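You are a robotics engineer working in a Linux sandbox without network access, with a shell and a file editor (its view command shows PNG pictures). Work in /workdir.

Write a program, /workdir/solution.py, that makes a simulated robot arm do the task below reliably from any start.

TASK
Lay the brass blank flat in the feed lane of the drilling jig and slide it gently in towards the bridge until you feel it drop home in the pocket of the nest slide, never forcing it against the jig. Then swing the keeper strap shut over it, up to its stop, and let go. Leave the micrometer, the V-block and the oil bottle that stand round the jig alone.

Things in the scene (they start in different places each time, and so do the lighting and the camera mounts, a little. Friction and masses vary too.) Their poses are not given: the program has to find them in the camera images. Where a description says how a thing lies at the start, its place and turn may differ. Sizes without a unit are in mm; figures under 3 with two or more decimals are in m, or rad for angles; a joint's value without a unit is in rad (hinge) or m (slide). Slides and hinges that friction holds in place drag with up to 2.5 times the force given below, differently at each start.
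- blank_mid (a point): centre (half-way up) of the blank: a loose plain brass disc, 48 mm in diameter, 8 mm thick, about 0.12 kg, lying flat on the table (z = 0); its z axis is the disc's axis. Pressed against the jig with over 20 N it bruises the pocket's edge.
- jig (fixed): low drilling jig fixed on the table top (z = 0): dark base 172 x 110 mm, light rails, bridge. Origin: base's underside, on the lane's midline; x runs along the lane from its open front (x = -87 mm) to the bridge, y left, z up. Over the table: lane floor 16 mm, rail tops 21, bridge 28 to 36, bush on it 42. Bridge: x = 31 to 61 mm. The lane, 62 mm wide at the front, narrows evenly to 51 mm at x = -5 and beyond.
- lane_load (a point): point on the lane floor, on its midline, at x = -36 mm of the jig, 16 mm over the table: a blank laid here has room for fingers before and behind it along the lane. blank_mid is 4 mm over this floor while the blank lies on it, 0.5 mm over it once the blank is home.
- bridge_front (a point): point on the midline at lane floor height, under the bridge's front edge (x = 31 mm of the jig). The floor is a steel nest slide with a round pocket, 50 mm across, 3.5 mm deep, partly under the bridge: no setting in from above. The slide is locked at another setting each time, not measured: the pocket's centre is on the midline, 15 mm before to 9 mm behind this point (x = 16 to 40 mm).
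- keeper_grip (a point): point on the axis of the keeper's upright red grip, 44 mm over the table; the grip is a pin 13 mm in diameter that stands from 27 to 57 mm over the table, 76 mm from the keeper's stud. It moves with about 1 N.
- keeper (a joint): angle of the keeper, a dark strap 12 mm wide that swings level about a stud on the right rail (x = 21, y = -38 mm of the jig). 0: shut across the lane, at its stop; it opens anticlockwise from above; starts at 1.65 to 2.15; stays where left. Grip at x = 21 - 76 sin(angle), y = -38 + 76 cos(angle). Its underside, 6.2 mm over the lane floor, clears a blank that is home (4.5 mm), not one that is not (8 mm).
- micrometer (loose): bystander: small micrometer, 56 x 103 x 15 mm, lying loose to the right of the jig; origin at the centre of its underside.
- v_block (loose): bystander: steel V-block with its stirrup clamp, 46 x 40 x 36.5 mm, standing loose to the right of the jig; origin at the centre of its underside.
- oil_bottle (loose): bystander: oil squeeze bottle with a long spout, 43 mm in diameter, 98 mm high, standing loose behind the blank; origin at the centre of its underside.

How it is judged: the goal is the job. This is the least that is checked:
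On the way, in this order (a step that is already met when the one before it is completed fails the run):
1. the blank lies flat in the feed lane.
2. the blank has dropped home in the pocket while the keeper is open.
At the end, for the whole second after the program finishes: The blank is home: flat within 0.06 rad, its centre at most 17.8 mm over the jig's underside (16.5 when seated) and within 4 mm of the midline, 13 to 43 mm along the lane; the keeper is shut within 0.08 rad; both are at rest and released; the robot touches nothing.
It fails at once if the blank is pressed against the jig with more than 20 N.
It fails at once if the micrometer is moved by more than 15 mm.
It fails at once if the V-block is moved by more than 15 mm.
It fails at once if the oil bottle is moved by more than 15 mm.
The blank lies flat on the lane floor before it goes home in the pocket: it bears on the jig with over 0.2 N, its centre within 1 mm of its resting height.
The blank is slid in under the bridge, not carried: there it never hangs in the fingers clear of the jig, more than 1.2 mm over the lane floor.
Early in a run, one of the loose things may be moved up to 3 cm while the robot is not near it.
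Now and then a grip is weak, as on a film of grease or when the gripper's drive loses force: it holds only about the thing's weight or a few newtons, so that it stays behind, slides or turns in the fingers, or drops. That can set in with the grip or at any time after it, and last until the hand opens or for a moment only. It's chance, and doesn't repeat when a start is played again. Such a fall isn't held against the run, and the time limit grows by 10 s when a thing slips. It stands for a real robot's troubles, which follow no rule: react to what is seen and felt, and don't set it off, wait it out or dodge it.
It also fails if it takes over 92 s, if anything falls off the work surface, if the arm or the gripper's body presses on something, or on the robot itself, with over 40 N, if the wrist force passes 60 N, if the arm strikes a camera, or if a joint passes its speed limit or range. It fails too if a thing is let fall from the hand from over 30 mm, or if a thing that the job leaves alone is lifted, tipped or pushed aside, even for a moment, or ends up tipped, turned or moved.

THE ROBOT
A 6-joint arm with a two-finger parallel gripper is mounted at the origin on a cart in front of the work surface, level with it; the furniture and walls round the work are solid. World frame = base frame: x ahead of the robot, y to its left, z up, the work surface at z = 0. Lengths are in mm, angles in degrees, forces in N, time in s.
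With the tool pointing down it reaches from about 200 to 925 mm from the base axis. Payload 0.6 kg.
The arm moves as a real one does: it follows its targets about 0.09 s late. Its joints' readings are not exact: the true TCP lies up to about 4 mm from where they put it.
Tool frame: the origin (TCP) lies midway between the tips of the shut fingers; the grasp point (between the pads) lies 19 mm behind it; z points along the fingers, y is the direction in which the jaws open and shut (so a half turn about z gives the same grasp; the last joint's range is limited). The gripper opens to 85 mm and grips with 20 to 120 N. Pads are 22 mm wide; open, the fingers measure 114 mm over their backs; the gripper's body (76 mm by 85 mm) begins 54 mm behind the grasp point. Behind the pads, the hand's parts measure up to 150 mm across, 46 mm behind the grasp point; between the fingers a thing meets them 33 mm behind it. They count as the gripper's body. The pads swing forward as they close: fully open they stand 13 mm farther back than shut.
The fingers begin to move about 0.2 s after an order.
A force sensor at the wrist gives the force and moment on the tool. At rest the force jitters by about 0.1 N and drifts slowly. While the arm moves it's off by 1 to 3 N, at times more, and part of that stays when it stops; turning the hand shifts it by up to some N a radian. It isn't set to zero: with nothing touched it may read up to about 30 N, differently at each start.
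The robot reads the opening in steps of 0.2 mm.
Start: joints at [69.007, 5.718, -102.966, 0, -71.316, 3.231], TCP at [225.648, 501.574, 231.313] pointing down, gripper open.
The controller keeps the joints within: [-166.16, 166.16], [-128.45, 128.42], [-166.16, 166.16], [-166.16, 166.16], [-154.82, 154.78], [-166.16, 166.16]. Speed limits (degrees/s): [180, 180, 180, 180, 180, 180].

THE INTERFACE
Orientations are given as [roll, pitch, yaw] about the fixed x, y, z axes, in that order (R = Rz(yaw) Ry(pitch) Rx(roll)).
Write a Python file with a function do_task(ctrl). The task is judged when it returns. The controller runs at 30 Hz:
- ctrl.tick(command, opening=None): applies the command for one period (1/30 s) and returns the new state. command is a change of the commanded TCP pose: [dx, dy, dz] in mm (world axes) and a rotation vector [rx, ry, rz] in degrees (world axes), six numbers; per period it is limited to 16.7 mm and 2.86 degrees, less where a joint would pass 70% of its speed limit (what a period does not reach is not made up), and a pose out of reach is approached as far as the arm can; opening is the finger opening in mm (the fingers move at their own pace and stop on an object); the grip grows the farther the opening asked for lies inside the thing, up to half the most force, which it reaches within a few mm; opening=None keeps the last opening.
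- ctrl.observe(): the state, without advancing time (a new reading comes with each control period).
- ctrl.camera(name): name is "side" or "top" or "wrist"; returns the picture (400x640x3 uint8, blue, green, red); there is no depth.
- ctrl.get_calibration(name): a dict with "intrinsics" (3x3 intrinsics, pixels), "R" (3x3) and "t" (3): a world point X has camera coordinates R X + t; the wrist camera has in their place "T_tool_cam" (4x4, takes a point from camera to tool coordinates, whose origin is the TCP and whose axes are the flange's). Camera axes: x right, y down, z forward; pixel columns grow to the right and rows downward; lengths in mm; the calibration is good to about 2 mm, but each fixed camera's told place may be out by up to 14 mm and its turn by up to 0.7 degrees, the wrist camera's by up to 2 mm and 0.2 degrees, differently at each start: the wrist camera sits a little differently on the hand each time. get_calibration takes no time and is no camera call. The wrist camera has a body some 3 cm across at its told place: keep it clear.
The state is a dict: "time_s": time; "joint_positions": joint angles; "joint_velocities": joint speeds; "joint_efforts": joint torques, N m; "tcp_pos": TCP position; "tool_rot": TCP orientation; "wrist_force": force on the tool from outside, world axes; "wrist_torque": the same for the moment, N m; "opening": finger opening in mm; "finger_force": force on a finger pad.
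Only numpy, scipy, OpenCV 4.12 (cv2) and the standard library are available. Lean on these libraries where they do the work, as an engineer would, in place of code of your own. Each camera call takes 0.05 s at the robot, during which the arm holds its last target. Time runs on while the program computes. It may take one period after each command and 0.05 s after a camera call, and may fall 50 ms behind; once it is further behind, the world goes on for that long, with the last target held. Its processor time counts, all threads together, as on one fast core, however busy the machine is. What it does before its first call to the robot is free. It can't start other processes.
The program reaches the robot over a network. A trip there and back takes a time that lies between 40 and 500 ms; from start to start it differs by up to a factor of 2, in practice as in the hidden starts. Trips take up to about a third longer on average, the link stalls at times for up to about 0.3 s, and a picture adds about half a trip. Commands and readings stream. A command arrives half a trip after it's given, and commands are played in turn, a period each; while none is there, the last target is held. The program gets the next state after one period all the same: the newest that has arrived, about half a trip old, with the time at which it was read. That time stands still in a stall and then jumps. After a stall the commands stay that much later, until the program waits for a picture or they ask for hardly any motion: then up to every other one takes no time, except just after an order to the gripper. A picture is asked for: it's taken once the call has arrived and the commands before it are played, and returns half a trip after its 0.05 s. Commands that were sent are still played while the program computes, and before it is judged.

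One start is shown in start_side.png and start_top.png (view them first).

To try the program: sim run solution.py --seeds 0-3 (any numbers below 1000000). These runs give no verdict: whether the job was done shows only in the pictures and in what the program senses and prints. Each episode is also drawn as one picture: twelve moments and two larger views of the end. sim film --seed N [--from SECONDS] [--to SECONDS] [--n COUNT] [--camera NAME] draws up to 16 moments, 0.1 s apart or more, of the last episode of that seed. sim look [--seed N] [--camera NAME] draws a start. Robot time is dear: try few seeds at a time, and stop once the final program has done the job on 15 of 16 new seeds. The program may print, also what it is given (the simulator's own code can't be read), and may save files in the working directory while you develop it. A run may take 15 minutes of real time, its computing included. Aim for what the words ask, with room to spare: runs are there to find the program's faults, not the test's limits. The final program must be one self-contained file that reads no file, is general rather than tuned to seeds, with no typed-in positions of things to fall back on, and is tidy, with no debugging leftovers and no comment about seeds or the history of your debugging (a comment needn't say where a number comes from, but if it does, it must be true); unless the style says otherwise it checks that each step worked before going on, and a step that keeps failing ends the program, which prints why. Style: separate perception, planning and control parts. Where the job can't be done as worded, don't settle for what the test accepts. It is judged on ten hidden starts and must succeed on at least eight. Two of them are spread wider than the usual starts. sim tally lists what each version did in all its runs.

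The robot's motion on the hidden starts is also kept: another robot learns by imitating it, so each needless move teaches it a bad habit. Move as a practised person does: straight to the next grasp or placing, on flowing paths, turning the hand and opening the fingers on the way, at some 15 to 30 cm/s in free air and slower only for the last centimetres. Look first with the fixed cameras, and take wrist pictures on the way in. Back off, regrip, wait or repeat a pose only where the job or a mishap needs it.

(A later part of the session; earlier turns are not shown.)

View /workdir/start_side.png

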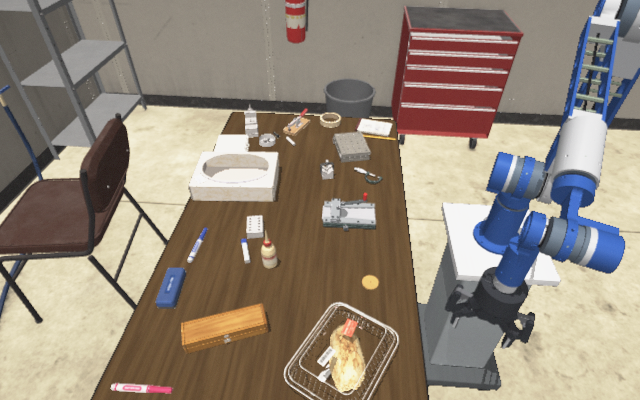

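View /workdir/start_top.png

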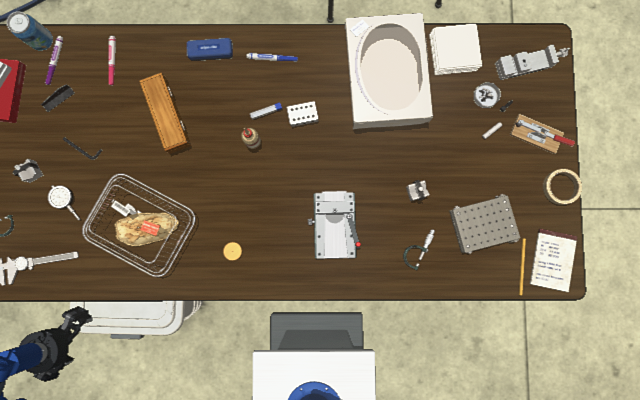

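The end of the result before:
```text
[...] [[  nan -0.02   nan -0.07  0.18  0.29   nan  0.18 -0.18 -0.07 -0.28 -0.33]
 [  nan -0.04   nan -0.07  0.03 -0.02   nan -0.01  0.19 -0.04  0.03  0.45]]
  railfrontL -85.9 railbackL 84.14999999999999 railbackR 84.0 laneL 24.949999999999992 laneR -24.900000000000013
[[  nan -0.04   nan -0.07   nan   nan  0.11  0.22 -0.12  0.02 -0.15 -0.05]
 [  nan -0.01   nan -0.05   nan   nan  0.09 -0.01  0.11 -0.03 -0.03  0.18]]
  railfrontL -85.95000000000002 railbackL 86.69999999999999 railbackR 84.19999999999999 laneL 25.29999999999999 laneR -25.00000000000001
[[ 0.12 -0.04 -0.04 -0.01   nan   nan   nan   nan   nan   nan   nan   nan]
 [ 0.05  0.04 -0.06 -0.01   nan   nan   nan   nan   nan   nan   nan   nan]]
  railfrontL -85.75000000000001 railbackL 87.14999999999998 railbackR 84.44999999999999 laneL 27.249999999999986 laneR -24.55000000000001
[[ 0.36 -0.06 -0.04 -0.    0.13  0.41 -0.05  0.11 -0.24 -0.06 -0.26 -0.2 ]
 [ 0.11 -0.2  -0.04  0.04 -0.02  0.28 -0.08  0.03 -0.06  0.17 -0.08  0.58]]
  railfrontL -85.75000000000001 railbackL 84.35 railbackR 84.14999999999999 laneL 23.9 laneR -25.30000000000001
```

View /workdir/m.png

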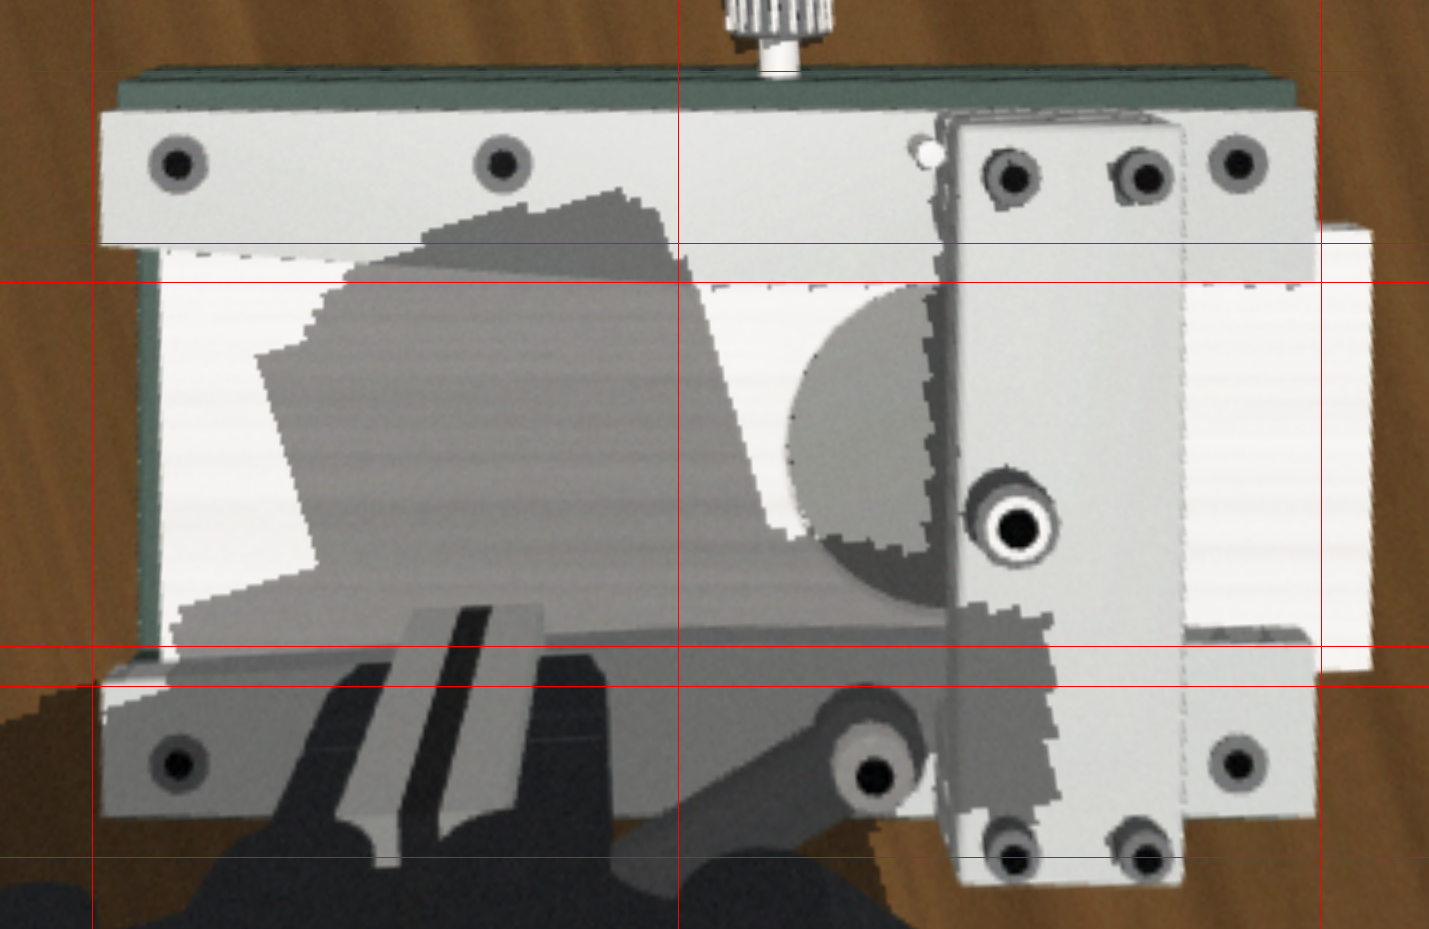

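```bash
cd /workdir; cat > lg.py <<'E'
import pickle,sys,numpy as np
np.set_printoptions(precision=2,suppress=True,linewidth=200)
log,pics=pickle.load(open(f'd/r_{sys.argv[1]}.pkl','rb'))
cmd=np.cumsum([l[0] for l in log],0)[:,[0,1,2,5]]+[225.648,501.574,231.313,65.776]
if len(sys.argv)==2:
  for p in pics[1:]:
    i=p[-1]; print(i,p[5]['time_s'],p[5]['tcp_pos']-cmd[i-1,:3],p[5]['tool_rot'],[log[k][2]['time_s'] for k in range(i-4,min(i+2,len(log)))])
else:
  for i,(c,o,s) in enumerate(log):
    if float(sys.argv[2])<=s['time_s']<=float(sys.argv[3]) and (i%int(sys.argv[4])==0 or o is not None): print(i,s['time_s'],cmd[i],s['tcp_pos'],s['wrist_force'],round(s['opening'],1),round(s['finger_force'],1),o or '')
E
python3 lg.py b15d; python3 lg.py b15d 4.6 7.2 3; python3 lg.py b15d 12.8 16.5 3;  python3 lg.py b15d 17.5 22.2 3; python3 lg.py b15d 24 29 4
```

```text
63 2.925 [-0.2  -0.29 -0.36] [179.98   0.04   2.37] [2.4333, 2.4667, 2.5, 2.5333, 2.9583, 2.9917]
239 9.2333 [ 0.79 -0.19  1.43] [179.87  -0.03  72.37] [8.7167, 8.75, 8.7833, 9.2333, 9.2667, 9.3]
431 16.0833 [-0.03  0.12 -0.19] [-179.98    0.01   72.81] [15.55, 15.5833, 15.6167, 15.65, 16.1167, 16.1583]
634 23.3917 [0.6  0.   0.33] [179.99  -0.07  14.88] [22.725, 22.75, 22.7833, 22.8167, 23.425, 23.4417]
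810 29.8333 [0.37 0.05 0.72] [-179.93    0.02 -104.73] [29.1667, 29.2, 29.2333, 29.2583]
114 4.675 [620.74 347.22   0.07   2.38] [620.74 347.5    0.34] [ 10.57   3.59 -15.07] 62.9 0.0 
117 4.75 [620.74 347.22   0.07   2.38] [620.71 347.49   0.31] [ 10.59   3.49 -14.9 ] 62.9 0.0 
120 4.8667 [620.74 347.22   0.07   2.38] [620.71 347.46   0.3 ] [ 10.57   3.56 -14.97] 62.9 0.0 
123 4.975 [620.74 347.22  -0.26   2.38] [620.71 347.42   0.24] [ 10.6   3.5 -15.1] 62.9 0.0 
126 5.0833 [620.74 347.22  -1.26   2.38] [620.74 347.31   0.12] [ 10.59   3.55 -15.11] 62.9 0.0 
129 5.1583 [620.74 347.22  -1.53   2.38] [620.75 347.26   0.1 ] [ 10.41   3.49 -15.16] 62.9 0.0 
132 5.275 [620.74 347.22  -1.62   2.38] [620.77 347.22   0.09] [ 10.52   3.45 -14.95] 62.9 0.0 
135 5.3583 [620.74 347.22  -1.81   2.38] [620.85 347.27  -0.34] [ 10.54   3.67 -14.78] 62.9 0.0 
138 5.475 [620.74 347.22  -2.73   2.38] [620.7  347.16  -1.53] [ 10.49   3.52 -15.01] 62.9 0.0 
141 5.5333 [620.74 347.22  -3.37   2.38] [620.62 347.11  -1.76] [ 10.6    3.46 -15.05] 62.9 0.0 
144 5.6833 [620.74 347.22  -3.5    2.38] [620.68 347.16  -1.76] [ 10.67   3.58 -14.84] 62.9 0.0 
147 5.7833 [620.74 347.22  -3.62   2.38] [620.75 347.21  -1.98] [  9.14   2.76 -10.69] 62.9 2.1 
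149 5.8333 [620.74 347.22  -3.46   2.38] [620.77 347.22  -1.98] [ 8.59  2.76 -8.92] 62.9 3.0 40.0
150 5.8667 [620.74 347.22  -2.63   2.38] [620.77 347.24  -2.  ] [ 7.86  2.45 -7.01] 62.9 4.0 
153 5.9833 [620.74 347.22   1.77   2.38] [620.78 347.24  -2.01] [ 7.36  2.29 -6.56] 62.9 4.2 
156 6.0833 [620.74 347.22   2.69   2.38] [620.79 347.24  -2.01] [ 7.3   2.26 -6.5 ] 62.9 4.3 
159 6.1667 [620.74 347.22   2.69   2.38] [620.77 347.24  -2.02] [ 7.06  2.19 -6.34] 62.9 4.3 
162 6.275 [620.74 347.22   2.69   2.38] [620.71 347.17  -1.66] [ 10.25   3.51 -15.38] 62.9 0.0 
165 6.375 [620.74 347.22   2.69   2.38] [620.06 346.77   0.54] [ 10.68   3.49 -15.07] 53.5 0.0 
168 6.4417 [620.74 347.22   2.69   2.38] [620.3  347.34   1.85] [  9.98   4.78 -15.06] 45.1 62.4 
171 6.575 [620.74 347.22   2.73   2.38] [620.39 347.2    2.02] [ 10.4    3.55 -16.29] 45.0 61.3 
174 6.6833 [620.74 347.22   4.32   2.38] [620.37 347.13   2.  ] [ 10.79   3.57 -16.22] 45.0 61.3 
177 6.775 [620.73 347.16  10.9    2.39] [620.39 347.09   2.02] [ 10.56   3.64 -16.2 ] 45.0 61.3 
180 6.875 [620.55 345.65  24.36   2.69] [620.39 347.04   2.05] [ 10.55   3.58 -16.23] 45.0 61.3 
183 6.9833 [619.86 340.12  44.82   3.76] [620.34 347.01   2.62] [ 10.59   3.71 -16.38] 45.0 61.3 
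186 7.0833 [618.7  330.85  70.37   5.56] [619.93 346.76   5.84] [ 10.6    3.65 -16.82] 45.0 61.3 
189 7.125 [617.27 319.3   95.62   7.8 ] [619.82 346.64   8.91] [ 10.15   4.   -16.38] 45.0 61.3 
345 12.8167 [570.85 -12.75  17.67  72.79] [570.81 -12.72  18.58] [  3.63   9.19 -16.33] 45.0 61.3 
348 12.9083 [570.85 -12.75  17.51  72.79] [570.83 -12.72  18.46] [  3.69   9.15 -16.26] 45.0 61.3 
351 12.9667 [570.85 -12.75  17.44  72.79] [570.86 -12.71  18.34] [  3.77   9.1  -16.04] 45.0 61.3 
354 13.1083 [570.85 -12.75  17.05  72.79] [570.88 -12.72  17.88] [  3.77   9.32 -16.25] 45.0 61.3 
357 13.2083 [570.85 -12.75  16.62  72.79] [570.81 -12.73  17.5 ] [  3.74   9.11 -16.18] 45.0 61.3 
360 13.275 [570.85 -12.75  16.49  72.79] [570.8  -12.72  17.43] [  3.66   9.17 -16.32] 45.0 61.3 
363 13.4 [570.85 -12.75  16.44  72.79] [570.83 -12.72  17.39] [  3.66   9.14 -16.18] 45.0 61.3 
366 13.5 [570.85 -12.75  16.22  72.79] [570.98 -12.73  17.2 ] [  3.13   9.23 -13.25] 45.0 61.6 
369 13.6083 [570.85 -12.75  16.13  72.79] [571.13 -12.72  17.14] [  2.66   9.26 -11.46] 45.0 61.8 
372 13.7083 [570.85 -12.75  17.5   72.79] [571.22 -12.72  17.13] [  2.42   9.16 -10.28] 45.0 61.9 57.0
375 13.775 [570.85 -12.75  17.5   72.79] [571.25 -12.72  17.11] [ 2.18  9.19 -9.16] 45.0 62.0 
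378 13.9167 [570.85 -12.75  17.5   72.79] [571.33 -12.72  17.08] [ 1.8   9.22 -7.74] 45.0 62.2 
381 14.0167 [570.85 -12.75  17.5   72.79] [571.33 -12.72  17.12] [  3.37   9.1  -11.01] 45.0 61.9 
384 14.1167 [570.85 -12.75  17.5   72.79] [571.29 -12.72  17.13] [  4.42   8.99 -11.8 ] 45.0 61.8 
387 14.175 [570.85 -12.75  17.5   72.79] [570.92 -12.72  16.93] [  3.02   9.54 -16.38] 47.5 6.5 
390 14.3083 [570.85 -12.75  17.55  72.79] [570.4  -12.73  16.87] [  3.45   9.2  -14.97] 56.9 0.0 
393 14.4 [570.85 -12.75  19.2   72.79] [570.44 -12.74  16.9 ] [  3.76   9.08 -14.86] 56.9 0.0 
396 14.5083 [570.83 -12.75  24.54  72.79] [570.43 -12.74  16.89] [  3.59   9.21 -14.78] 56.9 0.0 
399 14.5917 [569.36 -12.25  30.62  72.79] [570.44 -12.73  16.92] [  3.61   9.19 -15.  ] 56.9 0.0 
401 14.6833 [565.82 -11.04  33.13  72.79] [570.52 -12.73  17.15] [  3.61   9.15 -15.05] 56.9 0.0 
402 14.7167 [563.32 -10.19  33.85  72.79] [570.47 -12.73  17.44] [  3.64   8.87 -15.18] 56.9 0.0 
405 14.8 [555.32  -7.55  34.55  72.79] [569.99 -12.75  19.44] [  3.5    9.1  -15.05] 56.9 0.0 
408 14.9167 [548.38  -5.37  34.18  72.79] [569.98 -12.72  26.46] [  3.63   8.43 -15.55] 56.9 0.0 
411 15.0083 [541.75  -3.32  33.57  72.79] [568.98 -11.9   32.47] [  3.85   8.42 -14.96] 56.9 0.0 
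414 15.0917 [536.45  -1.68  32.08  72.79] [563.63 -10.02  35.06] [  3.35   9.71 -14.59] 56.9 0.0 
417 15.175 [534.6   -1.1   28.31  72.79] [555.97  -7.76  35.2 ] [  3.4    9.65 -14.82] 52.3 0.0 
420 15.3083 [534.51  -1.08  23.58  72.79] [546.04  -4.66  34.14] [  2.97   9.16 -15.51] 32.5 0.0 
423 15.4167 [534.51  -1.08  20.68  72.79] [539.26  -2.5   33.16] [  3.33   8.77 -14.26] 16.2 0.0 
426 15.4917 [534.51  -1.08  20.17  72.79] [535.99  -1.44  31.76] [  3.     9.13 -14.42] 5.0 0.0 
429 15.6167 [534.51  -1.08  20.17  72.79] [534.88  -0.9   27.39] [  4.51   9.03 -14.44] 0.0 0.0 
432 16.1583 [534.62  -1.11  20.17  72.79] [534.49  -0.96  19.98] [  3.57   9.27 -14.96] 0.0 0.0 
435 16.2583 [535.78  -1.47  20.17  72.79] [534.48  -0.96  19.97] [  3.57   9.24 -14.96] 0.0 0.0 
438 16.3417 [538.33  -2.26  20.17  72.79] [534.49  -0.95  19.98] [  3.57   9.15 -15.01] 0.0 0.0 
441 16.4 [541.33  -3.19  20.17  72.79] [534.48  -0.95  19.98] [  3.47   9.15 -14.94] 0.0 0.0 
474 17.5583 [599.14 -21.1   20.17  72.79] [580.09 -15.21  20.43] [  2.08   9.69 -12.25] -0.0 1.8 
477 17.625 [601.55 -21.84  20.17  72.79] [583.92 -16.37  20.44] [  2.48   9.76 -11.64] -0.0 2.0 
480 17.75 [603.57 -22.47  20.17  72.79] [591.08 -18.52  20.47] [  2.09   9.06 -10.5 ] -0.0 2.3 
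483 17.85 [604.39 -22.72  20.17  72.79] [596.15 -20.07  20.49] [ 2.66  9.57 -9.95] -0.0 2.5 
486 17.9583 [604.45 -22.74  20.17  72.79] [599.74 -21.18  20.5 ] [ 1.93  9.88 -9.05] -0.0 2.7 
489 18.025 [604.45 -22.74  20.17  72.79] [601.33 -21.66  20.51] [ 1.89  9.24 -9.69] -0.0 2.7 
492 18.1583 [604.45 -22.74  20.17  72.79] [604.02 -22.49  20.53] [ 2.17  9.09 -9.85] -0.0 2.6 
495 18.2333 [604.45 -22.74  20.17  72.79] [604.79 -22.73  20.53] [ 2.09  8.88 -9.75] -0.0 2.7 
498 18.3583 [604.45 -22.74  20.17  72.79] [604.96 -22.77  20.53] [ 2.22  9.25 -9.6 ] -0.0 2.6 
501 18.375 [604.45 -22.74  20.17  72.79] [604.94 -22.78  20.53] [ 2.17  9.28 -9.6 ] -0.0 2.6 
504 18.55 [604.45 -22.74  20.17  72.79] [604.95 -22.79  20.53] [ 2.26  9.24 -9.63] -0.0 2.6 
507 18.6167 [604.45 -22.74  20.17  72.79] [604.95 -22.77  20.53] [ 2.16  9.17 -9.58] -0.0 2.6 
510 18.7167 [604.45 -22.74  20.17  72.79] [604.96 -22.78  20.54] [ 2.21  9.21 -9.65] -0.0 2.6 
513 18.85 [604.45 -22.74  20.17  72.79] [604.95 -22.77  20.52] [ 2.24  9.16 -9.61] -0.0 2.6 
516 18.9583 [604.45 -22.74  20.17  72.79] [604.96 -22.77  20.54] [ 2.19  9.17 -9.63] -0.0 2.6 
519 19.0583 [604.45 -22.74  20.17  72.79] [604.95 -22.78  20.53] [ 2.14  9.18 -9.58] -0.0 2.6 
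522 19.1417 [604.76 -22.84  20.17  72.79] [604.95 -22.78  20.53] [ 2.14  9.17 -9.69] -0.0 2.6 
525 19.2167 [605.72 -23.13  20.17  72.79] [604.96 -22.77  20.53] [ 2.24  9.26 -9.68] -0.0 2.6 
528 19.3083 [606.45 -23.36  20.17  72.79] [604.96 -22.77  20.54] [ 2.24  9.2  -9.63] -0.0 2.6 
531 19.45 [606.5  -23.38  20.17  72.79] [604.94 -22.77  20.52] [ 1.97  9.23 -9.71] -0.0 2.6 
534 19.55 [606.78 -23.46  20.17  72.79] [605.5  -22.94  20.54] [  2.15   9.1  -10.05] -0.0 2.6 
537 19.6583 [607.71 -23.75  20.17  72.79] [606.57 -23.27  20.54] [ 2.18  9.42 -9.72] -0.0 2.6 
540 19.75 [608.45 -23.98  20.17  72.79] [606.94 -23.39  20.53] [ 2.14  9.17 -9.58] -0.0 2.6 
543 19.8583 [608.53 -24.01  20.17  72.79] [606.96 -23.4   20.53] [ 2.15  9.27 -9.55] -0.0 2.6 
546 19.9583 [608.69 -24.05  20.17  72.79] [607.29 -23.52  20.53] [ 2.14  9.09 -9.58] -0.0 2.5 
549 20.0583 [609.49 -24.3   20.17  72.79] [608.21 -23.83  20.49] [  2.37   8.9  -10.65] -0.0 2.4 
552 20.1583 [610.38 -24.58  20.17  72.79] [608.87 -24.15  20.31] [  3.2    8.35 -11.07] -0.0 2.6 
555 20.2333 [610.56 -24.63  20.17  72.79] [608.91 -24.22  20.1 ] [  4.44   8.55 -13.88] 0.0 0.5 
558 20.3583 [610.76 -24.7   20.17  72.79] [609.21 -24.3   19.91] [  3.53   8.86 -12.85] 0.0 1.1 
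561 20.425 [611.08 -24.79  20.17  72.79] [609.42 -24.37  19.88] [  3.49   8.97 -13.27] -0.0 0.8 
564 20.5083 [611.34 -24.87  20.17  72.79] [609.78 -24.5   19.58] [  3.34   9.15 -14.81] -0.0 0.2 
567 20.6167 [611.64 -24.97  20.17  72.79] [610.01 -24.57  19.48] [  3.52   9.27 -15.13] -0.0 0.1 
570 20.7583 [611.99 -25.08  20.17  72.79] [610.53 -24.69  19.73] [  3.39   9.23 -15.45] -0.0 0.1 
573 20.85 [612.45 -25.22  20.17  72.79] [610.89 -24.79  19.91] [  3.27   9.09 -15.05] -0.0 0.2 
576 20.925 [612.66 -25.29  20.17  72.79] [611.  -24.9  19.9] [  2.61   9.22 -15.35] -0.0 0.4 
579 21.0583 [612.73 -25.31  20.17  72.79] [611.14 -25.04  19.86] [  1.53   9.29 -14.68] -0.0 1.0 
582 21.1583 [612.94 -25.37  20.17  72.79] [611.3  -25.15  19.82] [  0.24   9.44 -13.78] -0.0 1.7 
585 21.2417 [613.08 -25.41  20.17  72.79] [611.36 -25.21  19.8 ] [ -0.84   9.65 -13.12] -0.0 2.2 
588 21.35 [613.12 -25.43  20.17  72.79] [611.42 -25.24  19.78] [ -1.86   9.7  -12.83] -0.0 2.7 
591 21.4583 [612.89 -25.36  20.29  72.79] [611.45 -25.25  19.75] [ -2.3   10.06 -12.54] -0.0 2.9 
594 21.55 [611.38 -24.91  21.12  72.77] [611.47 -25.25  19.75] [ -2.75  10.1  -12.13] -0.0 3.1 
597 21.625 [607.81 -24.73  24.68  72.12] [611.48 -25.26  19.76] [ -2.7   10.01 -12.09] -0.0 3.1 
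600 21.725 [602.57 -27.01  34.54  69.37] [611.48 -25.25  19.76] [ -2.64  10.01 -12.  ] -0.0 3.1 
602 21.7917 [598.52 -30.19  44.6   66.24] [611.48 -25.26  19.75] [ -2.67  10.06 -12.09] -0.0 3.1 36.0
603 21.8417 [596.37 -32.13  49.99  64.4 ] [611.47 -25.27  19.76] [ -2.15  10.08 -12.28] -0.0 3.0 
606 21.95 [589.34 -38.7   63.33  58.23] [611.11 -25.29  20.75] [  3.58   9.5  -15.64] -0.0 0.2 
609 22.0417 [581.26 -46.27  69.15  51.13] [608.67 -25.35  25.35] [  3.96   9.42 -14.97] 0.0 0.0 
612 22.15 [572.51 -54.47  69.97  43.42] [602.24 -27.7   37.1 ] [  4.43   9.49 -16.5 ] 0.0 0.0 
615 22.15 [563.65 -62.78  69.97  35.62] [602.24 -27.7   37.1 ] [  4.43   9.49 -16.5 ] 0.0 0.0 
652 24.0333 [540.2  -84.08  47.47  12.69] [539.96 -84.86  54.79] [  9.32   5.17 -15.59] 19.0 0.0 
656 24.0583 [539.38 -78.24  47.47   8.23] [539.78 -84.85  53.35] [  9.6    5.31 -15.75] 16.2 0.0 
660 24.2667 [538.78 -65.82  47.47  -1.19] [539.86 -84.83  47.04] [ 10.18   4.94 -14.99] 15.6 0.0 
664 24.4333 [540.31 -52.21  47.47 -11.59] [539.99 -84.65  47.03] [ 10.19   4.81 -14.82] 15.6 0.0 
668 24.5 [544.26 -39.1   47.47 -21.99] [540.02 -84.56  47.04] [ 10.03   4.53 -14.92] 15.6 0.0 
672 24.6417 [550.52 -26.92  47.47 -32.39] [539.84 -82.19  47.11] [ 10.18   3.77 -15.36] 15.6 0.5 
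676 24.825 [558.88 -16.06  47.47 -42.79] [538.27 -68.07  47.04] [  8.86   1.94 -16.07] 15.6 0.7 
680 24.9583 [569.05  -6.9   47.47 -53.19] [539.17 -54.3   47.03] [ 10.16   1.45 -15.42] 15.6 0.7 
684 25.0833 [580.72   0.28  47.47 -63.59] [542.31 -41.75  47.1 ] [ 10.18  -0.41 -17.17] 15.6 0.7 
688 25.2167 [593.49   5.23  47.47 -73.99] [547.89 -29.29  47.08] [  9.74  -2.73 -14.38] 15.6 0.7 
692 25.3583 [606.94   7.8   47.47 -84.39] [556.39 -17.43  47.12] [  6.55  -2.63 -14.08] 15.6 0.7 
696 25.475 [620.51   7.93  47.47 -94.7 ] [565.09  -9.05  47.15] [  7.93  -3.01 -15.5 ] 15.6 0.7 
700 25.625 [ 630.67    6.69   47.47 -102.44] [578.04  -0.45  47.18] [  5.65  -4.6  -14.82] 15.6 0.7 
704 25.7417 [ 633.59    6.12   47.47 -104.69] [589.16   4.33  47.21] [  4.39  -3.97 -13.6 ] 15.6 0.7 
708 25.7833 [ 633.67    6.1    47.47 -104.75] [593.31   5.61  47.23] [  4.81  -3.59 -14.95] 15.6 0.7 
712 26.0333 [ 633.67    6.1    47.47 -104.75] [618.94   8.58  47.35] [  3.19  -8.09 -14.28] 15.6 0.6 
716 26.1667 [ 633.67    6.1    47.47 -104.75] [629.54   7.53  47.28] [  2.97  -7.06 -15.42] 15.6 0.5 
720 26.2917 [ 633.67    6.1    47.47 -104.75] [632.99   6.85  47.23] [  2.28  -6.37 -14.63] 15.6 0.4 
724 26.4 [ 633.67    6.1    47.47 -104.75] [633.14   6.75  47.27] [  2.35  -5.97 -15.  ] 15.6 0.4 
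728 26.4917 [ 633.67    6.1    47.47 -104.75] [633.14   6.72  47.29] [  2.27  -5.56 -15.17] 15.6 0.4 
732 26.7 [ 633.67    6.1    47.47 -104.75] [633.46   6.43  47.53] [  2.19  -5.39 -15.57] 15.6 0.4 
736 26.825 [ 634.94    5.71   47.47 -104.75] [633.63   6.27  47.57] [  2.12  -5.47 -15.2 ] 15.6 0.4 
740 26.9167 [ 635.51    5.53   47.47 -104.75] [633.72   6.2   47.6 ] [  2.28  -5.35 -15.08] 15.6 0.4 
744 26.9167 [ 635.51    5.53   47.47 -104.75] [633.72   6.2   47.6 ] [  2.28  -5.35 -15.08] 15.6 0.4 
748 27.1583 [ 636.4     5.26   47.47 -104.75] [634.83   5.8   47.59] [  2.29  -5.63 -14.85] 15.6 0.4 
752 27.3667 [ 636.97    5.08   47.47 -104.75] [635.26   5.57  47.5 ] [  2.32  -5.31 -14.84] 15.6 0.4 
756 27.4833 [ 637.38    4.95   47.47 -104.75] [635.63   5.49  47.52] [  2.25  -5.16 -14.38] 15.6 0.4 
760 27.6 [ 637.93    4.78   47.47 -104.75] [636.39   5.26  47.5 ] [  2.28  -5.22 -14.45] 15.6 0.4 
764 27.7417 [ 638.83    4.5    47.47 -104.75] [637.02   5.07  47.46] [  1.85  -5.01 -14.21] 15.6 0.7 
768 27.8833 [ 638.89    4.48   47.47 -104.75] [637.08   5.07  47.42] [  0.48  -4.68 -13.36] 15.6 1.4 
772 28.0333 [ 639.06    4.43   47.47 -104.75] [637.22   5.04  47.32] [ -2.84  -3.53 -10.44] 15.6 3.2 
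776 28.1667 [ 639.06    4.44   47.47 -104.75] [637.23   5.03  47.3 ] [ -3.38  -3.55 -10.07] 15.6 3.4 28.0
780 28.3 [ 637.23    5.23   47.59 -104.75] [637.24   5.04  47.31] [ -3.61  -3.51 -10.16] 15.6 3.5 
784 28.4167 [ 636.      5.77   47.67 -104.74] [637.24   5.04  47.28] [-4.01 -3.53 -9.73] 15.6 3.6 
788 28.4167 [ 636.      5.77   48.37 -104.74] [637.24   5.04  47.28] [-4.01 -3.53 -9.73] 15.6 3.6 
792 28.7 [ 636.      5.77   55.79 -104.74] [638.11   4.91  47.36] [  3.31  -6.32 -14.67] 27.0 0.0 
796 28.7833 [ 636.      5.77   70.84 -104.74] [637.56   4.89  47.35] [  2.79  -6.13 -14.71] 28.0 0.0 
800 28.9667 [ 636.      5.77   80.93 -104.74] [636.44   4.96  47.43] [  3.19  -5.98 -14.7 ] 28.0 0.0
```

```bash
cd /workdir; python3 lg.py b15d 16.3 17.6 1; sim film --seed 0 --from 16 --to 21 --n 4 --camera wrist; python3 -c "
import pickle,cv2
p=pickle.load(open('d/r_b15d.pkl','rb'))[1][3][1][200:400,130:430]
cv2.imwrite('m.png',cv2.resize(((p/255.)**.5*255).astype('uint8'),None,fx=4,fy=4,interpolation=cv2.INTER_CUBIC))"
```

View /workdir/m.png

```text
437 16.3167 [537.4   -1.97  20.17  72.79] [534.49  -0.96  19.99] [  3.47   9.23 -14.96] 0.0 0.0 
438 16.3417 [538.33  -2.26  20.17  72.79] [534.49  -0.95  19.98] [  3.57   9.15 -15.01] 0.0 0.0 
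439 16.375 [539.29  -2.56  20.17  72.79] [534.5   -0.96  20.  ] [  3.47   9.12 -15.04] 0.0 0.0 
440 16.4 [540.28  -2.86  20.17  72.79] [534.48  -0.95  19.98] [  3.47   9.15 -14.94] 0.0 0.0 
441 16.4 [541.33  -3.19  20.17  72.79] [534.48  -0.95  19.98] [  3.47   9.15 -14.94] 0.0 0.0 
442 16.45 [542.52  -3.56  20.17  72.79] [534.48  -0.97  19.97] [  3.51   9.2  -14.99] 0.0 0.0 
443 16.4833 [543.89  -3.98  20.17  72.79] [534.5   -0.97  19.99] [  3.57   9.12 -14.94] 0.0 0.0 
444 16.5167 [545.44  -4.46  20.17  72.79] [534.5   -0.96  19.99] [  3.46   9.39 -14.79] 0.0 0.0 
445 16.525 [547.16  -5.    20.17  72.79] [534.49  -0.98  19.98] [  3.41   9.38 -14.89] 0.0 0.0 
446 16.5583 [549.    -5.56  20.17  72.79] [534.66  -1.06  20.03] [  3.15   9.13 -15.04] 0.0 0.0 
447 16.5917 [550.89  -6.15  20.17  72.79] [535.12  -1.18  20.12] [  3.2    9.08 -15.18] 0.0 0.0 
448 16.6917 [552.81  -6.74  20.17  72.79] [536.7   -1.63  20.34] [  2.97   9.56 -14.92] 0.0 0.0 
449 16.7167 [554.72  -7.33  20.17  72.79] [537.2   -1.8   20.36] [  3.27   9.74 -15.01] 0.0 0.0 
450 16.7417 [556.63  -7.93  20.17  72.79] [537.8   -2.    20.37] [  3.41   9.4  -14.94] 0.0 0.0 
451 16.775 [558.54  -8.52  20.17  72.79] [538.76  -2.29  20.36] [  3.11   9.32 -14.83] 0.0 0.0 
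452 16.8083 [560.45  -9.11  20.17  72.79] [539.82  -2.62  20.36] [  3.65   9.34 -14.7 ] 0.0 0.0 
453 16.8167 [562.36  -9.7   20.17  72.79] [540.09  -2.71  20.34] [  3.72   9.37 -14.68] 0.0 0.0 
454 16.85 [564.27 -10.29  20.17  72.79] [541.24  -3.07  20.34] [  3.75   8.98 -14.69] 0.0 0.0 
455 16.8833 [566.18 -10.89  20.17  72.79] [542.37  -3.46  20.28] [  3.52   9.08 -14.74] -0.0 0.1 
456 16.9417 [568.09 -11.48  20.17  72.79] [544.8   -4.25  20.27] [  3.05   8.9  -14.3 ] -0.0 0.5 
457 16.975 [570.   -12.07  20.17  72.79] [546.51  -4.76  20.29] [  2.71   9.25 -14.26] -0.0 0.4 
458 17.0083 [571.91 -12.66  20.17  72.79] [548.36  -5.33  20.3 ] [  3.3    8.69 -14.01] -0.0 0.5 
459 17.0417 [573.82 -13.25  20.17  72.79] [550.28  -5.93  20.29] [  3.07   8.67 -13.26] -0.0 0.6 
460 17.075 [575.73 -13.84  20.17  72.79] [552.23  -6.54  20.3 ] [  3.39   8.59 -13.22] -0.0 0.7 
461 17.1083 [577.64 -14.44  20.17  72.79] [554.17  -7.16  20.31] [  2.89   9.39 -12.35] -0.0 0.9 
462 17.1583 [579.55 -15.03  20.17  72.79] [557.12  -8.09  20.33] [  2.55   9.7  -12.55] -0.0 1.0 
463 17.1917 [581.46 -15.62  20.17  72.79] [559.05  -8.72  20.33] [  2.92   8.68 -12.97] -0.0 1.1 
464 17.225 [583.37 -16.21  20.17  72.79] [560.97  -9.32  20.35] [  2.86   8.82 -13.09] -0.0 1.2 
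465 17.2583 [585.28 -16.8   20.17  72.79] [562.88  -9.94  20.36] [  2.49   8.77 -12.45] -0.0 1.2 
466 17.2917 [587.19 -17.4   20.17  72.79] [564.78 -10.52  20.35] [  2.23   9.04 -12.37] -0.0 1.3 
467 17.3167 [589.1  -17.99  20.17  72.79] [566.22 -10.97  20.36] [  2.26   9.05 -12.28] -0.0 1.4 
468 17.3167 [590.99 -18.57  20.17  72.79] [566.22 -10.97  20.36] [  2.26   9.05 -12.28] -0.0 1.4 
469 17.3333 [592.81 -19.13  20.17  72.79] [567.17 -11.28  20.37] [  2.57   8.94 -12.5 ] -0.0 1.4 
470 17.3667 [594.48 -19.65  20.17  72.79] [569.06 -11.88  20.37] [  2.44   8.83 -12.37] -0.0 1.5 
471 17.4 [595.95 -20.11  20.17  72.79] [570.97 -12.45  20.38] [  2.13   8.94 -12.08] -0.0 1.5 
472 17.475 [597.2  -20.49  20.17  72.79] [575.29 -13.77  20.39] [  3.02   9.42 -12.28] -0.0 1.6 
473 17.5083 [598.24 -20.82  20.17  72.79] [577.21 -14.35  20.41] [  2.41   9.22 -12.22] -0.0 1.7 
474 17.5583 [599.14 -21.1   20.17  72.79] [580.09 -15.21  20.43] [  2.08   9.69 -12.25] -0.0 1.8 
475 17.5917 [599.96 -21.35  20.17  72.79] [582.01 -15.79  20.43] [  2.21   9.42 -11.5 ] -0.0 1.9 
picture: /workdir/pics/part_0_0.png
```

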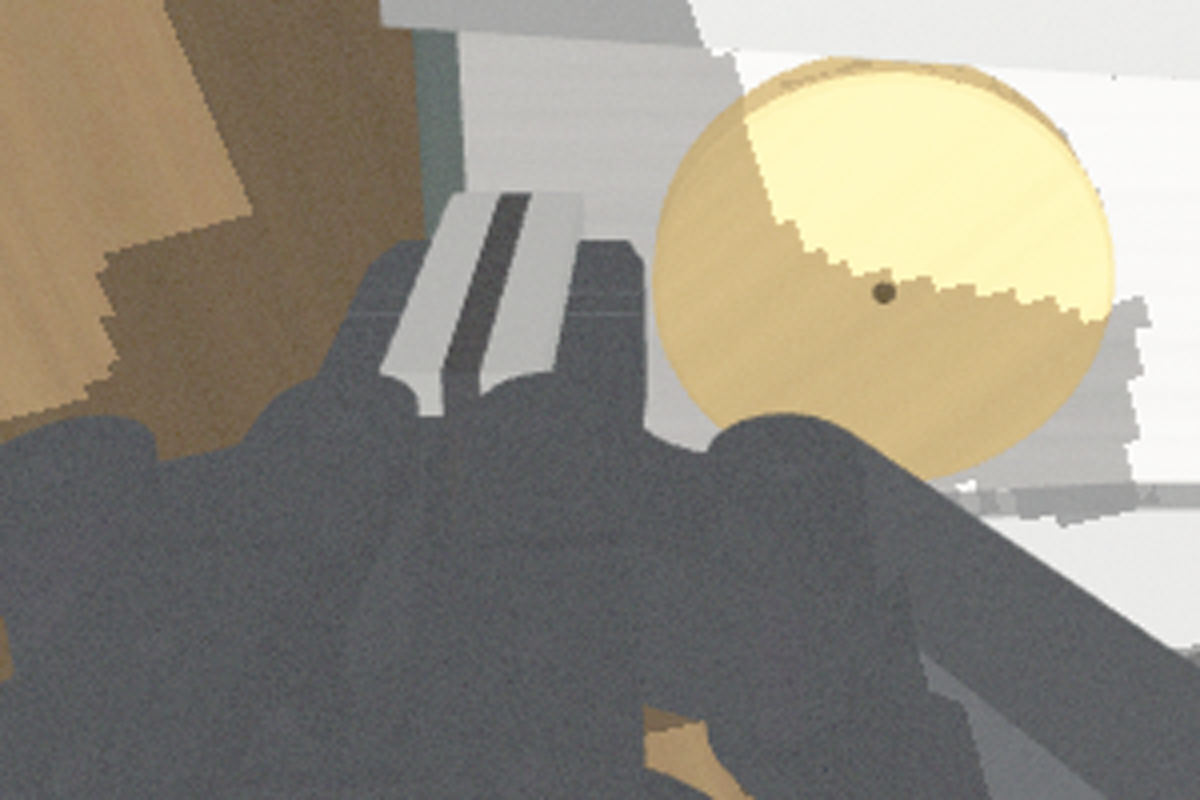

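```bash
cd /workdir; python3 - <<'E'
import pickle,numpy as np
np.set_printoptions(precision=2,suppress=True,linewidth=200)
for k in ('b15d','a442'):
  log,pics=pickle.load(open(f'd/r_{k}.pkl','rb'))
  print(pics[0][5]['tcp_pos'],pics[0][5]['tool_rot'],log[0][2]['tcp_pos'])
  cmd=np.cumsum([l[0] for l in log],0)[:,[0,1,2,5]]+[225.648,501.574,231.313,65.776]
  for p in pics[1:4]:
    i=p[-1]; print(p[5]['time_s'],p[5]['tcp_pos']-cmd[i-1,:3],p[5]['joint_velocities'])
    for k in range(i-1,min(i+13,len(log)),2): print('   ',log[k][2]['time_s'],log[k][2]['tcp_pos']-cmd[i-1,:3],log[k][2]['joint_velocities'])
E
```

```text
[225.41 500.98 230.37] [180.     0.11  65.78] [225.39 500.98 230.35]
2.925 [-0.2  -0.29 -0.36] [ 0.18 -0.22 -0.08  0.09  0.27  0.14]
    2.5333 [-16.64   4.63   6.93] [-9.65 14.84 14.56 -0.1   1.46 12.25]
    2.9917 [-0.24 -0.13 -0.21] [ 0.16 -0.24 -0.01 -0.09  0.06 -0.08]
    3.0833 [-0.26 -0.01 -0.12] [ 0.03  0.03  0.18 -0.16 -0.01  0.03]
    3.1 [-0.25  0.   -0.1 ] [ 0.08 -0.15  0.16  0.07 -0.09  0.09]
    3.1667 [-0.2   0.06 -0.05] [-0.06  0.16  0.06 -0.02 -0.01 -0.08]
    3.275 [-0.12  0.1   0.04] [ 0.04  0.    0.07 -0.02  0.14  0.11]
    3.3083 [-0.12  0.11  0.04] [-0.01  0.01  0.01  0.04  0.1  -0.07]
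9.2333 [ 0.79 -0.19  1.43] [ 0.34  0.46  0.05 -0.05  0.05 -0.  ]
    9.2333 [ 0.79 -0.19  1.43] [ 0.34  0.46  0.05 -0.05  0.05 -0.  ]
    9.3 [ 0.65 -0.06  1.06] [ 0.08  0.29 -0.13 -0.    0.16 -0.03]
    9.3417 [0.53 0.   0.85] [ 0.13  0.49 -0.17 -0.03  0.04 -0.05]
    9.4083 [0.34 0.05 0.55] [ 0.07  0.29 -0.17 -0.03  0.08  0.08]
    9.45 [0.25 0.06 0.4 ] [ 0.12  0.16 -0.12 -0.14  0.01  0.06]
    9.5583 [0.13 0.08 0.18] [ 0.09  0.11 -0.12 -0.02  0.18 -0.05]
    9.6333 [ 0.1   0.1  -0.08] [ 0.01  0.34 -0.39  0.06  0.79 -0.25]
16.0833 [-0.03  0.12 -0.19] [ 0.03 -0.1  -0.02  0.04  0.26 -0.13]
    15.65 [0.44 0.19 5.65] [-0.07  4.7  -0.54  0.05  5.    0.23]
    16.1583 [-0.02  0.12 -0.18] [ 0.07 -0.01 -0.02 -0.03  0.01  0.05]
    16.225 [-0.03  0.12 -0.19] [ 0.05  0.04  0.11  0.11 -0.08 -0.01]
    16.2917 [-0.03  0.12 -0.18] [ 0.1  -0.08  0.   -0.07  0.06 -0.  ]
    16.3417 [-0.02  0.13 -0.19] [ 0.01  0.1   0.03 -0.16  0.06  0.01]
    16.4 [-0.03  0.12 -0.19] [ 0.06  0.05 -0.01 -0.05  0.05 -0.03]
    16.45 [-0.04  0.11 -0.19] [ 0.09 -0.09  0.03 -0.14 -0.02  0.01]
[225.4  500.98 230.35] [180.     0.11  65.77] [225.4  500.97 230.35]
2.9667 [-0.37 -0.14 -0.25] [ 0.24 -0.03  0.12  0.04  0.14  0.08]
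    2.9667 [-0.37 -0.14 -0.25] [ 0.24 -0.03  0.12  0.04  0.14  0.08]
```

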